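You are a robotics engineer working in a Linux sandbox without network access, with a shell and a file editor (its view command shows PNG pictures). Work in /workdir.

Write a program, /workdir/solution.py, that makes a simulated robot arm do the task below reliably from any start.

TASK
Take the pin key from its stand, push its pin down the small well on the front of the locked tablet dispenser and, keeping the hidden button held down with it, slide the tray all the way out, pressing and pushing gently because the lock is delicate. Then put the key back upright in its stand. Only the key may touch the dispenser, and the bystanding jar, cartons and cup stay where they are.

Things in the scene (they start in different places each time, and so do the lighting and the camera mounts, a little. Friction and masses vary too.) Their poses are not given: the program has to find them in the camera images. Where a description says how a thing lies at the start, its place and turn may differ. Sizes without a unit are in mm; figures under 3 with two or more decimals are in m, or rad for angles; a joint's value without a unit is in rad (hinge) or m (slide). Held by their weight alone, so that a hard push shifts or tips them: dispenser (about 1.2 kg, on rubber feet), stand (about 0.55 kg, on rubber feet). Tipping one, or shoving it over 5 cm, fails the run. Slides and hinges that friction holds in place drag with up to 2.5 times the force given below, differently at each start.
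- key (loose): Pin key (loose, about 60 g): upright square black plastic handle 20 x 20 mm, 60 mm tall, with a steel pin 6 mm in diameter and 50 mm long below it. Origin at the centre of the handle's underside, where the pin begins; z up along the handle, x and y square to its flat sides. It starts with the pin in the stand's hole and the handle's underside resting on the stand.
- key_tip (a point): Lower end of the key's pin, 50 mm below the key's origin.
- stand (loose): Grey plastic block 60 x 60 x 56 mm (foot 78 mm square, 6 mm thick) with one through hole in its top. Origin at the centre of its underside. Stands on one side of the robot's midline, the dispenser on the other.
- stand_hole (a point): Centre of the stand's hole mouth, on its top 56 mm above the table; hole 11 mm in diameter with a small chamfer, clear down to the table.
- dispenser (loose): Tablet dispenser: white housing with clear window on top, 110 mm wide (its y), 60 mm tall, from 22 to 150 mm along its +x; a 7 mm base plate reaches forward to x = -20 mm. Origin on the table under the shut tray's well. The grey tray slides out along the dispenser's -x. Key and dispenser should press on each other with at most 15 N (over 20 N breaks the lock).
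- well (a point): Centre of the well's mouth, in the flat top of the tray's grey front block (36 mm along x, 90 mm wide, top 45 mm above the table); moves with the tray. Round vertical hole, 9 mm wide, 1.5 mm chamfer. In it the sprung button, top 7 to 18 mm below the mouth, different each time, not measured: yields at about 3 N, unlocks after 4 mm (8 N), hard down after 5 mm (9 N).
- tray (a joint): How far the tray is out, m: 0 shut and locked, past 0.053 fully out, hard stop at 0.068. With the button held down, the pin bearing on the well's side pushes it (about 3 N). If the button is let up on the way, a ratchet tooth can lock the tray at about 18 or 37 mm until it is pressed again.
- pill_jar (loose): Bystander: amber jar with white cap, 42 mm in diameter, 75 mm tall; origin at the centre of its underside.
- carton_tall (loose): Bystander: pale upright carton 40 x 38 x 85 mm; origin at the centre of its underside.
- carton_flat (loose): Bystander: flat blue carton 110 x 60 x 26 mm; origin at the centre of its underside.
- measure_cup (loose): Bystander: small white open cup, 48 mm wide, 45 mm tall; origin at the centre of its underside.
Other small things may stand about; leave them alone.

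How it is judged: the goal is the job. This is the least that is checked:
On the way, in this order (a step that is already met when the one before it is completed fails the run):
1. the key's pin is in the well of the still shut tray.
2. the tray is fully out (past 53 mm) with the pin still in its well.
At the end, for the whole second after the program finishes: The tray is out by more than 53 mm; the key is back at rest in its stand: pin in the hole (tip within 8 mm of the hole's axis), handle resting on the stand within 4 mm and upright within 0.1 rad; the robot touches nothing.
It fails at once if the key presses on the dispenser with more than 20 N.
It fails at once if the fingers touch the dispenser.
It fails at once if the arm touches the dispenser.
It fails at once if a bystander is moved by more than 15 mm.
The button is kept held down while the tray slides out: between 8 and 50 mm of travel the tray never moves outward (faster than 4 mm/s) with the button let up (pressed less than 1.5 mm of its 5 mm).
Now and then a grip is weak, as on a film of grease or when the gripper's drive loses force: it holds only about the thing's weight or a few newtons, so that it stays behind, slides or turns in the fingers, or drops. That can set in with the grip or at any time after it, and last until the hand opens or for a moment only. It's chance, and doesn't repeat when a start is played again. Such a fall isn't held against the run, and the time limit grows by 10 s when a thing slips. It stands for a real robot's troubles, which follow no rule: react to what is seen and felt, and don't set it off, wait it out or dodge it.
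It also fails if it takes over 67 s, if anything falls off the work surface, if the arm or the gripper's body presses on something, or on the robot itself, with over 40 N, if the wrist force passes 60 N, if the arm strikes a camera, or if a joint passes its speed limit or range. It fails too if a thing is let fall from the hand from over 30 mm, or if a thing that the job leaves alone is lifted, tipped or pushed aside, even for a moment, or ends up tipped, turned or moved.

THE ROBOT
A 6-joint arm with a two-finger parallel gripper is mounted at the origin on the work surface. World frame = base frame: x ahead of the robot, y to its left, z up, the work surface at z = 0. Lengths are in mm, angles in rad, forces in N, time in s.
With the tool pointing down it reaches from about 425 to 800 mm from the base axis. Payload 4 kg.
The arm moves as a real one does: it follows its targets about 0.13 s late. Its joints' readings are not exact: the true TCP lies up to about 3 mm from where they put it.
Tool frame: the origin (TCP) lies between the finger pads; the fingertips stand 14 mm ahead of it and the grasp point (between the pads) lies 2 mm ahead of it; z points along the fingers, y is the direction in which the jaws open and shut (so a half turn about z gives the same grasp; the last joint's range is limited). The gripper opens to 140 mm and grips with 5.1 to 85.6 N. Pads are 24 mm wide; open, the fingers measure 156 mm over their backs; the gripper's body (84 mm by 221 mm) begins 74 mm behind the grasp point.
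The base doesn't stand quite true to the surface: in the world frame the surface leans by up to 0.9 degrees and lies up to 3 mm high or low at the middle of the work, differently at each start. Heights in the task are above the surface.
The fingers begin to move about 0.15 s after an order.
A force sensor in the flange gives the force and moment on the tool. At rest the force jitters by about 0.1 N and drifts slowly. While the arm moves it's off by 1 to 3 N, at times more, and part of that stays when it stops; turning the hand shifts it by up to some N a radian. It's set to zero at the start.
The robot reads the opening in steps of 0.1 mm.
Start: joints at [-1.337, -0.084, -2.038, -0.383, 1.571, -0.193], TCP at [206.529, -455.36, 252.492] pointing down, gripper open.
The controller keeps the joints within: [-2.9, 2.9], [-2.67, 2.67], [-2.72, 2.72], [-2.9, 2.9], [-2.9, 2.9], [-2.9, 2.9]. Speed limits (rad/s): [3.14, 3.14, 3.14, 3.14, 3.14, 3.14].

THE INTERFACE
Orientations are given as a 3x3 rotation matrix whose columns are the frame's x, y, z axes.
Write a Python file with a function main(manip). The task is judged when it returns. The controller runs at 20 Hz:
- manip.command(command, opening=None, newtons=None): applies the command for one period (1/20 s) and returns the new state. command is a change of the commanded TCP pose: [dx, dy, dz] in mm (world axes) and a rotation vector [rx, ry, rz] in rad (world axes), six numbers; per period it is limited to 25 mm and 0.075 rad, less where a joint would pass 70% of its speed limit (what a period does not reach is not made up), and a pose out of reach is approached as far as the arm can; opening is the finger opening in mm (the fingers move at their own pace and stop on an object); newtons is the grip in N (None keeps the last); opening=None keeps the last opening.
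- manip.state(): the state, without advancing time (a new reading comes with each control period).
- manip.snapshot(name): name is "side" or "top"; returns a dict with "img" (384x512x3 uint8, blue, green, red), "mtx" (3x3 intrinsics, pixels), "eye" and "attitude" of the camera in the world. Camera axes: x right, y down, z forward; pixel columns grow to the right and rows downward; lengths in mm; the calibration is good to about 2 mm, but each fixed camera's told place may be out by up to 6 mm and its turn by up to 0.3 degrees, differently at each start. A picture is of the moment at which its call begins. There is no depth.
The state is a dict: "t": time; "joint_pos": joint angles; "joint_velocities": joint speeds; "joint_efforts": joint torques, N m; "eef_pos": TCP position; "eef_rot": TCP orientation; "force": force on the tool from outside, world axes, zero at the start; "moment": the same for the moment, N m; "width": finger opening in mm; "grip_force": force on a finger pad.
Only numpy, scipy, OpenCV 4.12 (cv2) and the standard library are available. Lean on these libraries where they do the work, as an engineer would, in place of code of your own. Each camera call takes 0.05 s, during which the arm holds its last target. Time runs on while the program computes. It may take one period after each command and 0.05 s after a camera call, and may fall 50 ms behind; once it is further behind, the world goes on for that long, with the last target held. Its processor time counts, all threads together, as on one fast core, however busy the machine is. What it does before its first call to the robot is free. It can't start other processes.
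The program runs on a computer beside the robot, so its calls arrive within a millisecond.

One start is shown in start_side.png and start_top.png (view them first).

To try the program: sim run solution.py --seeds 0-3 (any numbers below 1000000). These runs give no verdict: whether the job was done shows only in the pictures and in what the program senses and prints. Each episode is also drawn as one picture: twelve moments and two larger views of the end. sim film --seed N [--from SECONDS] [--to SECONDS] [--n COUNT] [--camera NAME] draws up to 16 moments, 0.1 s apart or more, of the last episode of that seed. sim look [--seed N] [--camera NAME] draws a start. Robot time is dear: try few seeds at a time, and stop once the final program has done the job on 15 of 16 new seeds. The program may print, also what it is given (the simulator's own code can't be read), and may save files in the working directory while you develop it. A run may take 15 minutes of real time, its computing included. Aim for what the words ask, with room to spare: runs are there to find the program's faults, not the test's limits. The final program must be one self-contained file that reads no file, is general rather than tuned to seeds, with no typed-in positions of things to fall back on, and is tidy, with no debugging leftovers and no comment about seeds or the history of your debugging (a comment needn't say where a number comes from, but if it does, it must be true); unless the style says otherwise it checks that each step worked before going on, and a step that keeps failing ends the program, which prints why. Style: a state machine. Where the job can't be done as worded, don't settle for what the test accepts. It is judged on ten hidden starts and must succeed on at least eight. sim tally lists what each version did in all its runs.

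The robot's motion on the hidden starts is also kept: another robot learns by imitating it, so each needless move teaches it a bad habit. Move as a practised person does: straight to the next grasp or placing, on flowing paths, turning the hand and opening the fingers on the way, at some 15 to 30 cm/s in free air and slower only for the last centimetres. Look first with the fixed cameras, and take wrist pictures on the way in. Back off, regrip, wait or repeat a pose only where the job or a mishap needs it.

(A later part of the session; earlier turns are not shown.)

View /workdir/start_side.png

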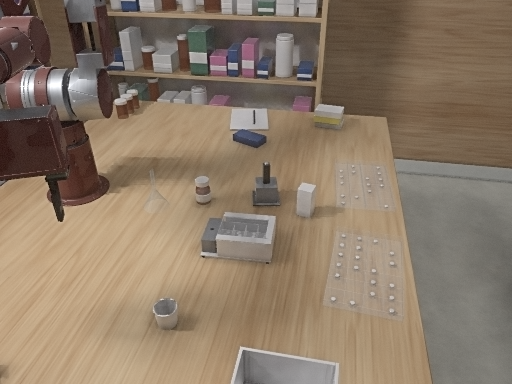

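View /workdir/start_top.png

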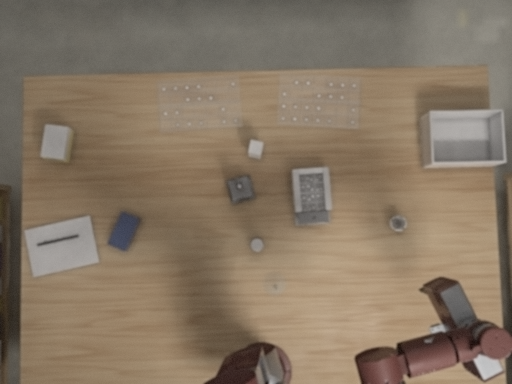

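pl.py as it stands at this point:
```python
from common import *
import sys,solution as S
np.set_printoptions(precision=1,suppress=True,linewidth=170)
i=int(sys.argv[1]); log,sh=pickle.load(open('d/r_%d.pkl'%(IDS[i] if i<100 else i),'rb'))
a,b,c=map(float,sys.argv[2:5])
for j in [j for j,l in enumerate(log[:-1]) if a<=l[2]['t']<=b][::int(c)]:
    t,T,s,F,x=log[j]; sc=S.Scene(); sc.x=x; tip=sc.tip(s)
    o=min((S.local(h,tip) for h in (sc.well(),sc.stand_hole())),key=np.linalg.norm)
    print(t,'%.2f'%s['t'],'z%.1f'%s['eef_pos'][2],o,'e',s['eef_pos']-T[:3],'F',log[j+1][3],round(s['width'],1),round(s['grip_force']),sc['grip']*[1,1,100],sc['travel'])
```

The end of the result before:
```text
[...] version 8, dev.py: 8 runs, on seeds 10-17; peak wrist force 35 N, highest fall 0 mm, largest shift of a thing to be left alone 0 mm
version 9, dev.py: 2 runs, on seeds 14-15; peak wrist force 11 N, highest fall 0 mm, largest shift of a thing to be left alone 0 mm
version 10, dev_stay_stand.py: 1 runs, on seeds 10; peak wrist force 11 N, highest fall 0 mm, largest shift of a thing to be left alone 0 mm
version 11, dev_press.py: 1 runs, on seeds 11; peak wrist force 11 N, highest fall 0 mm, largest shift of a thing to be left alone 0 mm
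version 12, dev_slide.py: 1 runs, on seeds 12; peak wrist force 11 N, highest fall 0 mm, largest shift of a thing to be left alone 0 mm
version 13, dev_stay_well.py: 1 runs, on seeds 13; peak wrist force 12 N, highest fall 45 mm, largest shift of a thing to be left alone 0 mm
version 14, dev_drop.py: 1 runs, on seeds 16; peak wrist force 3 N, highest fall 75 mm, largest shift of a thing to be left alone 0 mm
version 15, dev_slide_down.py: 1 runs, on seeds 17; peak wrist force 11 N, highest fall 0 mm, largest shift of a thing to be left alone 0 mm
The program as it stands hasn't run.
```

```bash
cd /workdir; cat -n solution.py | sed -n '783,995p'
```

```bash
cd /workdir; export OMP_NUM_THREADS=1 OPENBLAS_NUM_THREADS=1; ls -la d | tail -30; python3 pl.py 11 6 22 3 | cut -c1-170
```

```text
   783	# ---------------------------------------------------------------- the job
   784	
   785	GRASP_HEIGHT = 38.0       # TCP above the handle's underside
   786	OPEN = 52.0
   787	GRIP = 40.0               # N
   788	CARRY_HEIGHT = 115.0      # of the pin's tip, clear of everything on the table
   789	HOVER = 22.0              # tip above a hole as the swing ends
   790	FEEL_SPEED = 9.0          # mm/s where the pin may meet something hard
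   791	PRESS = 8.4               # N that holds the button down
   792	LET_UP = 4.5              # N below which the button is coming up
   793	MAX_PUSH = 10.5           # N along the tray
   794	TRAY_GOAL = 62.0
   795	TRAY_OUT = 56.0
   796	SLACK = 1.5               # the pin's play in the well
   797	MAX_TRIES = 4
   798	# Where to stroke the pin round a missed hole: mostly along y, which the cameras judge worst.
   799	SEARCH = [(0, 5, 0), (0, -6, 0), (2.5, -6, 0), (2.5, 8, 0), (0, 11, 0), (-2.5, 8, 0), (-2.5, -8, 0), (0, -12, 0)]
   800	
   801	
   802	class KeyLost(Exception):
   803	    """The key is no longer in the fingers."""
   804	
   805	
   806	def shifted(pose, shift):
   807	    return pose + np.concatenate([shift, np.zeros(3)])
   808	
   809	
   810	class Job:
   811	    """The state machine: each state is a method that returns the next one.
   812	
   813	    survey, reach, descend, grasp, carry, aim, enter, press, slide, check_tray,
   814	    then carry, aim, enter, seat, release.
   815	    After a mishap also search, regrip, find_key and plan_pickup.
   816	    """
   817	
   818	    def __init__(self, manip):
   819	        self.arm = Arm(manip)
   820	        self.scene = Scene()
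   821	        self.failures = Counter()
   822	        self.first_top = None
   823	        self.key = self.scene.seated_key    # where the key is while it is not held
   824	        self.grip_pitch = 0.0               # with which it is to be taken
   825	        self.grip_width = HANDLE_WIDTH
   826	        self.unsure = False                 # whether it has moved in the fingers
   827	        self.to_stand = False               # whether it is on its way to the stand
   828	        self.button_top = None              # depth in the well, once felt
   829	        self.press_force = PRESS
   830	        self.tray_out = False
   831	
   832	    def run(self):
   833	        state = self.survey
   834	        while state is not None:
   835	            print(f"{self.arm.state['t']:5.1f} s  {state.__name__}")
   836	            try:
   837	                state = state()
   838	            except KeyLost:
   839	                self.arm.halt(braking=0.3)
   840	                state = self.retry("the key left the fingers", self.find_key)
   841	
   842	    def retry(self, reason, state):
   843	        """Count a failure and go on to `state`, unless it keeps happening."""
   844	        self.failures[reason] += 1
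   845	        if self.failures[reason] >= MAX_TRIES:
   846	            raise TaskError(f"{reason} ({MAX_TRIES} times)")
   847	        print(f"         {reason}")
   848	        return state
   849	
   850	    # Helpers.
   851	
   852	    def reading_for(self, attitude, origin):
   853	        """The arm's pose that puts the true hand at the given one."""
   854	        error = self.scene["arm"]
   855	        return Arm.as_pose(rotation(-error[3:]) @ attitude, origin - error[:3])
   856	
   857	    def at_key(self, back=0.0):
   858	        """The arm's pose for the grasp, or `back` short of it."""
   859	        key = self.key()
   860	        attitude = key[0] @ JAWS_ALONG_X @ rotation((0, -self.grip_pitch, 0))
   861	        point = place(key, GRASP_HEIGHT * UP)
   862	        point[2] = max(point[2], self.scene.on_table(*point[:2], 0)[1][2] + FINGERTIP + 7)
   863	        return self.reading_for(attitude, point - back * attitude[:, 2])
   864	
   865	    def hole(self):
   866	        return self.scene.stand_hole() if self.to_stand else self.scene.well()
   867	
   868	    def over_hole(self, height):
   869	        """The arm's pose that holds the key upright with its tip `height` above the hole."""
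   870	        hole = self.hole()
   871	        across, along, pitch = self.scene["grip"]
   872	        upright = hole[0] @ JAWS_ALONG_X
   873	        origin = place(hole, (height + PIN_LENGTH) * UP) - upright @ (across, 0, along)
   874	        return self.reading_for(upright @ rotation((0, -pitch, 0)), origin)
   875	
   876	    def tip_offset(self):
   877	        """The pin's tip in the frame of the hole."""
   878	        return local(self.hole(), self.scene.tip(self.arm.state))
   879	
   880	    def depth(self):
   881	        return -self.tip_offset()[2]
   882	
   883	    def tip_force(self):
   884	        return self.arm.force(self.scene.tip(self.arm.state))
   885	
   886	    def give(self, gain=0.1):
   887	        """A level step that yields to the force on the pin."""
   888	        force = self.tip_force() * (1, 1, 0)
   889	        size = np.linalg.norm(force) + 1e-9
   890	        return force / size * gain * np.clip(size - 0.4, 0, 5)
   891	
   892	    def carry_step(self, shift=(0, 0, 0)):
   893	        self.arm.step(shift)
   894	        if self.arm.state["width"] < HANDLE_WIDTH - 6:
   895	            raise KeyLost
   896	
   897	    def sink(self, speed, sideways=(0, 0, 0)):
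   898	        """One period of lowering the pin, yielding to the hole's wall."""
   899	        self.carry_step(self.give() + sideways - self.hole()[0][:, 2] * speed * PERIOD)
   900	
   901	    def follow(self, until=0.0, step=None):
   902	        """Run the strokes until `until` seconds of them remain."""
   903	        while self.arm.remaining() > until + 1e-6:
   904	            (step or self.arm.step)()
   905	
   906	    def unload(self):
   907	        """Start to take the spring out of the arm, by aiming it at where it is."""
   908	        arm = self.arm
   909	        arm.stroke(np.concatenate([arm.pose()[:3], arm.goal[3:]]), 0.2)
   910	
   911	    def shut_fingers(self):
   912	        """Close on the handle; False if it is not between the fingers."""
   913	        arm = self.arm
   914	        arm.opening = 0.0
   915	        for tick in range(20):
   916	            before = arm.state["width"]
   917	            arm.step()
   918	            if tick > 4 and abs(arm.state["width"] - before) < 0.3:
   919	                break
   920	        self.grip_width = arm.state["width"]
   921	        return HANDLE_WIDTH - 2 < self.grip_width < HANDLE_WIDTH * 1.45
   922	
   923	    def ease_fingers(self):
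   924	        """Open just enough to lose touch with the handle."""
   925	        self.arm.opening = self.grip_width + 8
   926	        for _ in range(3):
   927	            self.arm.step()
   928	
   929	    def grip_is_giving(self):
   930	        state = self.arm.state
   931	        return state["grip_force"] < 0.75 * GRIP or state["width"] > self.grip_width + 1.5
   932	
   933	    def see_held_key(self, floor=-np.inf):
   934	        """Take a side picture of the hand, and check the key's place in it."""
   935	        shot = self.arm.look("side")
   936	        register_hand(self.scene, shot)
   937	        self.carry_step()
   938	        if locate_held_key(self.scene, shot, floor):
   939	            print("         the key has moved in the fingers")
   940	            self.unsure = True
   941	        return shot
   942	
   943	    def see_tray(self, shot):
   944	        """Measure the tray's travel in a side picture; False if it cannot be made out."""
   945	        scene = self.scene
   946	        covers = [(HANDLE, scene.held_key), (SHUT_FINGERS, scene.hand), (HOUSING, scene.dispenser)]
   947	        scene.loosen("dispenser", [0.5, 0.5, 0.005])
   948	        scene.loosen("travel", [4.0])
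   949	        return scene.fit([Outline(shot, HOUSING, scene.dispenser, 3, covers),
   950	                          Outline(shot, TRAY, scene.tray, 5, covers)])[1] > 0.4
   951	
   952	    def note_travel(self):
   953	        """The tray is where the pin has pushed it."""
   954	        pushed = -local(self.scene.dispenser(), self.scene.tip(self.arm.state))[0] - SLACK
   955	        if pushed > self.scene["travel"][0]:
   956	            self.scene.reset("travel", pushed, [2.0])
   957	
   958	    # States.
   959	
   960	    def survey(self):
   961	        self.first_top = self.arm.look("top")
   962	        find_things(self.scene, self.first_top, self.arm.look("side"))
   963	        return self.reach
   964	
   965	    def reach(self):
   966	        """Swing over the key, turning the hand and setting the fingers on the way."""
   967	        arm = self.arm
   968	        arm.opening, arm.newtons = OPEN, GRIP
   969	        near = self.at_key(back=50)
   970	        arrival = arm.stroke(shifted(near, max(CARRY_HEIGHT + 65 - near[2], 0) * UP), arc=True)
   971	        arm.stroke(near, 0.8, delay=max(arrival - (0.4 if self.grip_pitch else 0.65), 0))
   972	        self.follow(until=0.3)
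   973	        return self.descend
   974	
   975	    def descend(self):
   976	        """Tie both cameras to the hand, then lower the open fingers round the handle."""
   977	        arm = self.arm
   978	        if not self.grip_pitch:
   979	            register_hand(self.scene, arm.look("top"))
   980	            arm.step()
   981	        arm.trim()
   982	        if not register_hand(self.scene, arm.look("side")):
   983	            self.follow()
   984	            return self.retry("the hand is not seen where it should be", self.descend)
   985	        arm.tare()
   986	        arm.stroke(self.at_key(), 0.75)
   987	        while arm.remaining() > 0:
   988	            arm.step()
   989	            if arm.force(arm.state["eef_pos"])[2] > 7:
   990	                arm.halt()
   991	                return self.retry("the fingers met something on the way down", self.find_key)
   992	        return self.grasp
   993	
   994	    def grasp(self):
   995	        arm, scene = self.arm, self.scene
```

```text
-rw-r--r-- 1 agent agent  3541720 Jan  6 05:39 g_1463088.pkl
-rw-r--r-- 1 agent agent  3541720 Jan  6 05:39 g_1465316.pkl
-rw-r--r-- 1 agent agent  3541720 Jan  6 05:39 g_1465538.pkl
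-rw-r--r-- 1 agent agent  3541720 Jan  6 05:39 g_1470661.pkl
-rw-r--r-- 1 agent agent  8394705 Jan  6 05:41 h_1439660.pkl
-rw-r--r-- 1 agent agent  8394705 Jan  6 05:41 h_1459397.pkl
-rw-r--r-- 1 agent agent  6679357 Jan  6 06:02 r_1439660.pkl
-rw-r--r-- 1 agent agent  6526873 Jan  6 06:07 r_1442461.pkl
-rw-r--r-- 1 agent agent 12809956 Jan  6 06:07 r_1448422.pkl
-rw-r--r-- 1 agent agent  6437161 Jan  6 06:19 r_1449178.pkl
-rw-r--r-- 1 agent agent  9856594 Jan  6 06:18 r_1451432.pkl
-rw-r--r-- 1 agent agent  6529018 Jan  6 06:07 r_1454188.pkl
-rw-r--r-- 1 agent agent  6529030 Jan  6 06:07 r_1454785.pkl
-rw-r--r-- 1 agent agent  6463162 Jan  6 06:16 r_1454873.pkl
-rw-r--r-- 1 agent agent  6571771 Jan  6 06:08 r_1459397.pkl
-rw-r--r-- 1 agent agent  6714832 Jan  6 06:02 r_1460391.pkl
-rw-r--r-- 1 agent agent  6430897 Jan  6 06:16 r_1460611.pkl
-rw-r--r-- 1 agent agent  6686689 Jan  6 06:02 r_1462675.pkl
-rw-r--r-- 1 agent agent  6527941 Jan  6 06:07 r_1463088.pkl
-rw-r--r-- 1 agent agent  5686933 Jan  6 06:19 r_1463364.pkl
-rw-r--r-- 1 agent agent  7163235 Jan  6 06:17 r_1465316.pkl
-rw-r--r-- 1 agent agent  6688759 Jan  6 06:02 r_1465538.pkl
-rw-r--r-- 1 agent agent  6432883 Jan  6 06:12 r_1465629.pkl
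-rw-r--r-- 1 agent agent 10226702 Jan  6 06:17 r_1470661.pkl
-rw-r--r-- 1 agent agent      806 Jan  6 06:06 truth_1442461.pkl
-rw-r--r-- 1 agent agent      806 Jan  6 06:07 truth_1448422.pkl
-rw-r--r-- 1 agent agent      806 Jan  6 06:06 truth_1454188.pkl
-rw-r--r-- 1 agent agent      806 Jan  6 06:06 truth_1454785.pkl
-rw-r--r-- 1 agent agent      806 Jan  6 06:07 truth_1459397.pkl
-rw-r--r-- 1 agent agent      806 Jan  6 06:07 truth_1463088.pkl
aim 6.00 z137.0 [ 0.8  1.6 10.5] e [1.  1.3 6.5] F [-0.  -0.1 -0.8] 20.4 40 [ 1.2 37.8  0. ] [-0.]
enter 6.15 z129.3 [0.7 1.  2.7] e [1.  0.9 1.1] F [ 0.  -0.  -0.3] 20.4 40 [ 1.2 37.8  0. ] [-0.]
enter 6.30 z127.9 [1.5 1.1 1.4] e [2.1 0.9 1.1] F [ 0.  -0.  -0.3] 20.4 40 [ 1.2 37.8  0. ] [-0.]
enter 6.45 z126.6 [ 1.   0.5 -0. ] e [2.2 0.8 1.1] F [-0.1 -0.   0.2] 20.4 40 [ 1.2 37.8  0. ] [-0.]
enter 6.60 z125.0 [ 0.5  0.2 -1.5] e [1.6 0.6 0.9] F [ 0.  -0.  -0.3] 20.4 40 [ 1.2 37.8  0. ] [-0.]
enter 6.75 z123.6 [ 0.4  0.1 -3. ] e [1.5 0.5 0.8] F [0.  0.  0.1] 20.4 40 [ 1.2 37.8  0. ] [-0.]
enter 6.90 z122.2 [ 0.4  0.  -4.4] e [1.5 0.5 0.7] F [-0.   0.  -0.3] 20.4 40 [ 1.2 37.8  0. ] [-0.]
press 7.05 z120.8 [ 0.4  0.  -5.7] e [-0.   0.   1.3] F [-0.  -0.  -0.2] 20.4 40 [ 1.2 37.8  0. ] [-0.]
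press 7.20 z119.0 [ 0.4  0.  -7.6] e [0.  0.  1.8] F [-0.  -0.  -0.1] 20.4 40 [ 1.2 37.8  0. ] [-0.]
press 7.35 z117.4 [ 1.1  0.5 -9.1] e [0.7 0.2 2.3] F [-0.9  0.   3. ] 20.4 40 [ 1.2 37.8  0. ] [-0.]
regrip 7.50 z115.7 [  1.2   0.5 -10.8] e [0.8 0.2 1.4] F [-0.5  0.1  5.1] 20.9 17 [ 1.2 37.8  0. ] [-0.]
regrip 7.65 z115.3 [  1.    0.4 -11.3] e [-0.   0.  -0.8] F [-0.  -0.   5.7] 20.9 15 [ 1.2 37.8  0. ] [-0.]
regrip 7.80 z116.0 [  0.9   0.2 -10.6] e [-0.1 -0.1 -1.3] F [ 0.1 -0.   4.4] 20.9 15 [ 1.2 37.8  0. ] [-0.]
regrip 8.00 z117.2 [ 1.1 -0.2 -9.8] e [-0.2 -0.2 -0.5] F [ 0.4 -0.1  3.2] 20.9 15 [ 0.9 37.9 -0. ] [0.2]
regrip 8.15 z116.9 [  0.5  -0.4 -10.2] e [-0.7 -0.2 -0.9] F [ 0.  -0.  -0.2] 24.9 0 [ 0.9 37.9 -0. ] [0.2]
regrip 8.30 z116.9 [  0.5  -0.4 -10.2] e [-0.7 -0.2 -0.8] F [0.  0.  0.2] 23.4 0 [ 0.9 37.9 -0. ] [0.2]
press 8.45 z116.8 [  0.2  -0.1 -10.3] e [-0.  -0.   0.7] F [-0.  -0.1 -0.8] 20.0 40 [ 0.8 37.9 -0.1] [0.1]
press 8.60 z117.2 [ 1.7  0.6 -9.9] e [1.2 0.2 3.3] F [-0.  -0.  -0.6] 20.0 40 [ 0.8 37.9 -0.1] [0.1]
press 8.75 z115.3 [  2.    1.  -11.8] e [1.8 0.4 3.4] F [-1.7  0.1  3.5] 20.0 40 [ 0.8 37.9 -0.1] [0.1]
press 8.90 z113.6 [  2.    0.9 -13.5] e [2.  0.3 2.8] F [-1.3  0.1  5.6] 20.0 40 [ 0.8 37.9 -0.1] [0.1]
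press 9.05 z112.8 [  2.    1.  -14.3] e [2.3 0.3 2.8] F [-1.4  0.   6.9] 20.0 40 [ 0.8 37.9 -0.1] [0.1]
press 9.20 z112.3 [  2.    1.  -14.8] e [2.5 0.3 2.9] F [-1.4  0.   7.6] 20.0 40 [ 0.8 37.9 -0.1] [0.1]
press 9.35 z111.9 [  1.9   0.9 -15.2] e [2.7 0.3 2.9] F [-1.2 -0.   7.9] 20.0 40 [ 0.8 37.9 -0.1] [0.1]
press 9.50 z111.6 [  1.9   0.9 -15.5] e [2.9 0.2 3.1] F [-1.1 -0.1  8. ] 20.0 40 [ 0.8 37.9 -0.1] [0.1]
slide 9.65 z111.4 [  2.    1.  -15.7] e [3.1 0.3 3.2] F [-1.4  0.   9.7] 20.0 40 [ 0.8 37.9 -0.1] [0.1]
slide 9.80 z111.4 [  2.    0.9 -15.7] e [3.9 0.1 3.1] F [-1.3  0.  10.9] 20.0 40 [ 0.8 37.9 -0.1] [0.1]
slide 9.95 z111.4 [  1.5   0.6 -15.7] e [ 4.4 -0.3  2.9] F [ 0.9 -0.5  9.8] 20.1 40 [ 0.8 37.9 -0.1] [0.1]
slide 10.10 z111.7 [  0.9   0.4 -15.4] e [ 4.6 -0.6  3.3] F [ 2.4 -0.7  8.1] 20.1 40 [ 0.8 37.9 -0.1] [0.1]
slide 10.25 z111.5 [ -0.1   0.4 -15.6] e [ 4.7 -0.7  3.4] F [ 2.2 -0.8  8.5] 20.1 40 [ 0.8 37.9 -0.1] [0.1]
slide 10.40 z111.4 [ -0.9   0.4 -15.7] e [ 4.8 -0.8  3.5] F [ 2.4 -0.9  8.6] 20.1 40 [ 0.8 37.9 -0.1] [0.1]
slide 10.55 z111.5 [ -1.5   0.2 -15.6] e [ 5.4 -1.1  3.7] F [ 4.1 -1.2  7.2] 20.1 40 [ 0.8 37.9 -0.1] [0.1]
slide 10.70 z111.5 [ -2.    0.1 -15.5] e [ 6.4 -1.6  4.1] F [ 4.5 -1.5  7.7] 20.1 40 [ 0.8 37.9 -0.1] [0.7]
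regrip 10.85 z110.8 [ -2.9  -0.3 -16.2] e [ 1.8 -0.5  1.7] F [ 6.1 -1.6  3.8] 19.8 40 [ 0.8 37.9 -0.1] [2.2]
regrip 11.05 z110.9 [ -2.6  -0.2 -16.3] e [-0.1  0.3 -0. ] F [-0.1 -0.3  2.6] 19.8 40 [ 0.6 37.8 -0.2] [2.2]
regrip 11.20 z111.0 [ -1.2  -0.1 -16.2] e [0.1 0.3 0.1] F [-0.6 -0.3  1.8] 19.8 40 [ 0.4 38.2 -0.3] [3.5]
regrip 11.35 z111.0 [ -1.3  -0.1 -16.3] e [-0.1  0.3  0. ] F [-0.  -0.   0.1] 27.5 0 [ 0.4 38.2 -0.3] [3.5]
regrip 11.50 z111.3 [ -0.9  -0.  -15.9] e [0.3 0.3 0.4] F [ 0.1  0.  -0.7] 19.8 40 [ 0.4 38.2 -0.3] [3.5]
press 11.65 z111.4 [ -0.2   0.2 -15.9] e [0.4 0.1 2.3] F [-0.1  0.  -0.4] 19.8 40 [ 0.2 38.3 -0.3] [3.7]
press 11.80 z110.4 [  1.2   0.8 -16.9] e [1.6 0.2 3.5] F [-1.  -0.1  3.6] 19.8 40 [ 0.2 38.3 -0.3] [3.7]
press 11.95 z108.6 [  1.4   0.9 -18.6] e [2.1 0.2 2.7] F [-2.2 -0.2  8.1] 19.8 40 [ 0.2 38.3 -0.3] [3.7]
press 12.10 z108.4 [  1.7   1.1 -18.9] e [2.4 0.3 1.4] F [-1.5 -0.2  8.8] 19.8 40 [ 0.2 38.3 -0.3] [3.7]
press 12.25 z110.5 [  0.6   0.3 -16.8] e [  1.  -0. -10.] F [1.1 0.2 2.5] 19.8 40 [ 0.2 38.3 -0.3] [3.7]
press 12.40 z123.4 [-1.6 -0.8 -3.9] e [ -1.3  -0.3 -17.4] F [-0.   0.3 -1.2] 19.8 40 [ 0.2 38.3 -0.3] [3.7]
press 12.55 z142.3 [ 0.3  0.  15. ] e [ 0.2 -0.1 -6.8] F [0.1 0.1 0.8] 19.8 40 [ 0.2 38.3 -0.3] [3.7]
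aim 12.75 z148.3 [-0.2 -0.4 20.8] e [-0.4 -0.  -0.1] F [ 0.  -0.  -1.4] 19.8 40 [ 0.2 38.3 -0.3] [3.7]
aim 12.90 z148.3 [-0.1 -0.3 20.8] e [-0.2 -0.1  3.9] F [-0.1  0.  -1. ] 19.8 40 [ 0.2 38.3 -0.3] [3.7]
aim 13.05 z144.7 [ 1.3  0.4 17.2] e [ 1.1 -0.   7.3] F [0.1 0.  0. ] 19.8 40 [ 0.2 38.3 -0.3] [3.7]
enter 13.20 z137.5 [-0.1 -0.3 10. ] e [-0.1 -0.2  2.9] F [-0.1 -0.  -0.8] 19.8 40 [ 0.2 38.3 -0.3] [3.7]
enter 13.35 z135.6 [0.4 0.2 8.1] e [0.4 0.  2.4] F [-0.   0.  -0.6] 19.8 40 [ 0.2 38.3 -0.3] [3.7]
enter 13.50 z134.4 [0.4 0.4 7. ] e [0.7 0.2 2.6] F [-0.  -0.   0.1] 19.8 40 [ 0.2 38.3 -0.3] [3.7]
enter 13.65 z133.0 [0.1 0.2 5.5] e [0.5 0.2 2.5] F [-0.  -0.1 -0.5] 19.8 40 [ 0.2 38.3 -0.3] [3.7]
enter 13.80 z131.6 [-0.   0.1  4.1] e [0.4 0.3 2.4] F [-0.   0.  -0.5] 19.8 40 [ 0.2 38.3 -0.3] [3.7]
enter 13.95 z130.2 [-0.1  0.1  2.8] e [0.3 0.3 2.4] F [-0.1 -0.  -0.6] 19.8 40 [ 0.2 38.3 -0.3] [3.7]
enter 14.10 z128.9 [-0.1  0.1  1.4] e [0.3 0.4 2.4] F [-0.1 -0.  -0.1] 19.8 40 [ 0.2 38.3 -0.3] [3.7]
enter 14.25 z127.5 [-0.1  0.1  0. ] e [0.2 0.4 2.4] F [-0. -0. -0.] 19.8 40 [ 0.2 38.3 -0.3] [3.7]
enter 14.40 z126.1 [-0.1  0.  -1.3] e [0.3 0.4 2.4] F [-0. -0. -0.] 19.8 40 [ 0.2 38.3 -0.3] [3.7]
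enter 14.55 z124.8 [ 0.  -0.1 -2.7] e [0.3 0.3 2.4] F [-0.1  0.   0.2] 19.8 40 [ 0.2 38.3 -0.3] [3.7]
enter 14.70 z123.4 [ 0.1 -0.1 -4. ] e [0.3 0.2 2.4] F [-0.  -0.   0.5] 19.8 40 [ 0.2 38.3 -0.3] [3.7]
enter 14.85 z122.1 [ 0.1 -0.1 -5.4] e [0.3 0.2 2.4] F [-0.  -0.   0.4] 19.8 40 [ 0.2 38.3 -0.3] [3.7]
press 15.00 z120.6 [ 0.2  0.  -6.9] e [0.1 0.  1.8] F [-0.1  0.  -0. ] 19.8 40 [ 0.2 38.3 -0.4] [3.7]
press 15.15 z118.3 [ 0.  -0.1 -9.2] e [-0.   0.   1.7] F [-0.  -0.   0.3] 19.8 40 [ 0.2 38.3 -0.4] [3.7]
press 15.30 z116.0 [  0.1  -0.  -11.4] e [-0.   0.   1.7] F [-0.  -0.   0.2] 19.8 40 [ 0.2 38.3 -0.4] [3.7]
press 15.45 z113.8 [  0.1  -0.  -13.7] e [0.  0.  1.7] F [-0.1 -0.  -0.1] 19.8 40 [ 0.2 38.3 -0.4] [3.7]
press 15.60 z111.6 [  0.1  -0.1 -15.9] e [ 0.  -0.   1.8] F [-0.  -0.  -0.1] 19.8 40 [ 0.2 38.3 -0.4] [3.7]
press 15.75 z110.1 [  1.    0.4 -17.3] e [0.8 0.1 2.3] F [-1.3 -0.2  4.8] 19.8 40 [ 0.2 38.3 -0.4] [3.7]
press 15.90 z108.8 [  1.1   0.5 -18.6] e [1.4 0.2 1.7] F [-2.3 -0.3  7.9] 19.8 40 [ 0.2 38.3 -0.4] [3.7]
press 16.05 z108.5 [  1.1   0.5 -19. ] e [1.8 0.2 1.8] F [-1.9 -0.3  8.4] 19.8 40 [ 0.2 38.3 -0.4] [3.7]
press 16.20 z108.4 [  1.1   0.5 -19.1] e [2.1 0.3 2.2] F [-1.6 -0.2  9. ] 19.8 40 [ 0.2 38.3 -0.4] [3.7]
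press 16.35 z108.3 [  1.1   0.5 -19.1] e [2.3 0.3 2.2] F [-2.  -0.2 10.8] 19.8 40 [ 0.2 38.3 -0.4] [3.7]
press 16.50 z108.8 [  0.7   0.1 -18.7] e [ 1.6  0.1 -5.7] F [1.8 0.4 7.4] 19.8 40 [ 0.2 38.3 -0.4] [3.7]
press 16.65 z116.7 [ -2.4  -1.8 -10.7] e [ -1.8  -0.7 -18.1] F [ 2.1  0.1 -2.8] 19.8 40 [ 0.2 38.3 -0.4] [3.7]
press 16.80 z136.2 [-1.2 -0.9  8.8] e [ -1.1  -0.4 -12. ] F [-0.1  0.  -1. ] 19.8 40 [ 0.2 38.3 -0.4] [3.7]
aim 17.00 z147.9 [-0.3 -0.5 20.3] e [-0.4 -0.4 -1.6] F [-0.  0. -1.] 19.8 40 [ 0.2 38.2 -0.4] [3.7]
aim 17.15 z147.9 [-0.7 -0.3 27.6] e [-0.4  0.   1.8] F [-0.  -0.  -0.9] 19.8 40 [-0.6 31.   0.1] [3.7]
aim 17.30 z147.0 [ 1.   0.9 26.6] e [1.1 0.7 7.5] F [0.1 0.  0.2] 19.8 40 [-0.6 31.   0.1] [3.7]
enter 17.45 z139.4 [-0.3  0.4 19.1] e [-0.1  0.6  4.2] F [-0.  -0.1 -0.8] 19.8 40 [-0.6 31.   0.1] [3.7]
enter 17.60 z136.3 [ 0.   0.5 15.9] e [0.1 0.6 2.4] F [-0.1 -0.1 -0.5] 19.8 40 [-0.6 31.   0.1] [3.7]
enter 17.75 z135.2 [ 0.5  0.5 14.8] e [0.7 0.6 2.7] F [-0.1 -0.1  0.4] 19.8 40 [-0.6 31.   0.1] [3.7]
enter 17.90 z133.8 [ 0.3  0.2 13.4] e [0.7 0.5 2.7] F [-0.  -0.1  0.6] 19.8 40 [-0.6 31.   0.1] [3.7]
enter 18.05 z132.4 [ 0.1  0.  12. ] e [0.5 0.4 2.6] F [-0.1 -0.1  0. ] 19.8 40 [-0.6 31.   0.1] [3.7]
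enter 18.20 z131.0 [ 0.  -0.  10.7] e [0.5 0.4 2.6] F [ 0.  -0.1 -0.5] 19.8 40 [-0.6 31.   0.1] [3.7]
enter 18.35 z129.7 [-0.  -0.   9.3] e [0.4 0.4 2.6] F [ 0.  -0.1 -0.2] 19.8 40 [-0.6 31.   0.1] [3.7]
enter 18.50 z128.3 [-0.  -0.   7.9] e [0.4 0.4 2.6] F [-0.1 -0.1 -0. ] 19.8 40 [-0.6 31.   0.1] [3.7]
enter 18.65 z126.9 [-0.  -0.   6.6] e [0.4 0.4 2.6] F [-0.  -0.1 -0.1] 19.8 40 [-0.6 31.   0.1] [3.7]
enter 18.80 z125.6 [-0.  -0.   5.2] e [0.4 0.4 2.5] F [-0.  -0.1 -0.2] 19.8 40 [-0.6 31.   0.1] [3.7]
enter 18.95 z124.2 [ 0.  -0.   3.9] e [0.4 0.4 2.6] F [-0.  -0.   0.2] 19.8 40 [-0.6 31.   0.1] [3.7]
enter 19.10 z122.9 [ 0.  -0.   2.5] e [0.4 0.4 2.6] F [-0.  -0.1 -0.2] 19.8 40 [-0.6 31.   0.1] [3.7]
enter 19.25 z121.5 [ 0.  -0.   1.2] e [0.4 0.4 2.6] F [-0.1 -0.1  0. ] 19.8 40 [-0.6 31.   0.1] [3.7]
enter 19.40 z120.2 [ 0.  -0.  -0.2] e [0.4 0.4 2.5] F [-0.1 -0.1 -0.2] 19.8 40 [-0.6 31.   0.1] [3.7]
enter 19.55 z118.8 [-0.  -0.  -1.5] e [0.4 0.4 2.5] F [-0.  -0.1  0.2] 19.8 40 [-0.6 31.   0.1] [3.7]
enter 19.70 z117.5 [-0.   0.  -2.9] e [0.4 0.4 2.5] F [-0.  -0.1 -0.3] 19.8 40 [-0.6 31.   0.1] [3.7]
enter 19.85 z116.1 [ 0.   0.  -4.2] e [0.4 0.4 2.6] F [-0.  -0.1 -0.1] 19.8 40 [-0.6 31.   0.1] [3.7]
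press 20.00 z114.8 [ 0.   0.  -5.6] e [0.  0.  1.3] F [-0.1 -0.1 -0.2] 19.8 40 [-0.6 31.   0.1] [3.7]
press 20.15 z113.0 [ 0.1  0.  -7.4] e [0.1 0.  1.8] F [-0.  -0.1 -0.2] 19.8 40 [-0.6 31.   0.1] [3.7]
press 20.30 z110.8 [ 0.1  0.1 -9.6] e [0.1 0.  1.9] F [-0.7 -0.1  1.8] 19.8 40 [-0.6 31.   0.1] [3.7]
press 20.45 z109.4 [  0.8   0.5 -11. ] e [0.9 0.2 1.9] F [-3.3 -0.6  7.3] 19.8 40 [-0.6 31.   0.1] [3.7]
press 20.60 z108.6 [  0.7   0.5 -11.8] e [1.7 0.3 1.6] F [-2.8 -0.5  8.7] 19.8 40 [-0.6 31.   0.1] [3.7]
press 20.75 z108.5 [  0.6   0.4 -11.9] e [2.1 0.4 2. ] F [-1.5 -0.3  8.3] 19.8 40 [-0.6 31.   0.1] [3.7]
press 20.90 z108.5 [  0.6   0.3 -11.9] e [2.2 0.4 2.3] F [-0.9 -0.3  8.5] 19.8 40 [-0.6 31.   0.1] [3.7]
press 21.05 z108.3 [  0.7   0.4 -12. ] e [2.3 0.5 2.4] F [-1.8 -0.3 10.6] 19.8 40 [-0.6 31.   0.1] [3.7]
press 21.20 z108.6 [  0.3   0.1 -11.8] e [ 1.6  0.2 -4.4] F [2.4 0.3 7.2] 19.8 40 [-0.6 31.   0.1] [3.7]
press 21.35 z114.6 [-2.8 -1.6 -5.7] e [ -2.   -0.4 -15.4] F [ 2.2  0.3 -3.1] 19.8 40 [-0.6 31.   0.1] [3.7]
press 21.50 z131.1 [-1.4 -0.7 10.7] e [ -1.3  -0.2 -10.3] F [ 0.  -0.1 -0.7] 19.8 40 [-0.6 31.   0.1] [3.7]
aim 21.70 z141.0 [-0.5 -0.2 20.6] e [-0.5 -0.1 -1.4] F [-0.  -0.1 -0.7] 19.8 40 [-0.6 30.9  0.1] [3.7]
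aim 21.85 z141.0 [-0.8 -0.5 20.6] e [-0.3 -0.1  1.9] F [ 0.  -0.1 -0.8] 19.8 40 [-0.6 30.9  0.1] [3.7]
aim 22.00 z139.8 [ 1.1  0.5 19.5] e [1.1 0.1 7.5] F [ 0.1 -0.1  0.9] 19.8 40 [-0.6 30.9  0.1] [3.7]
```

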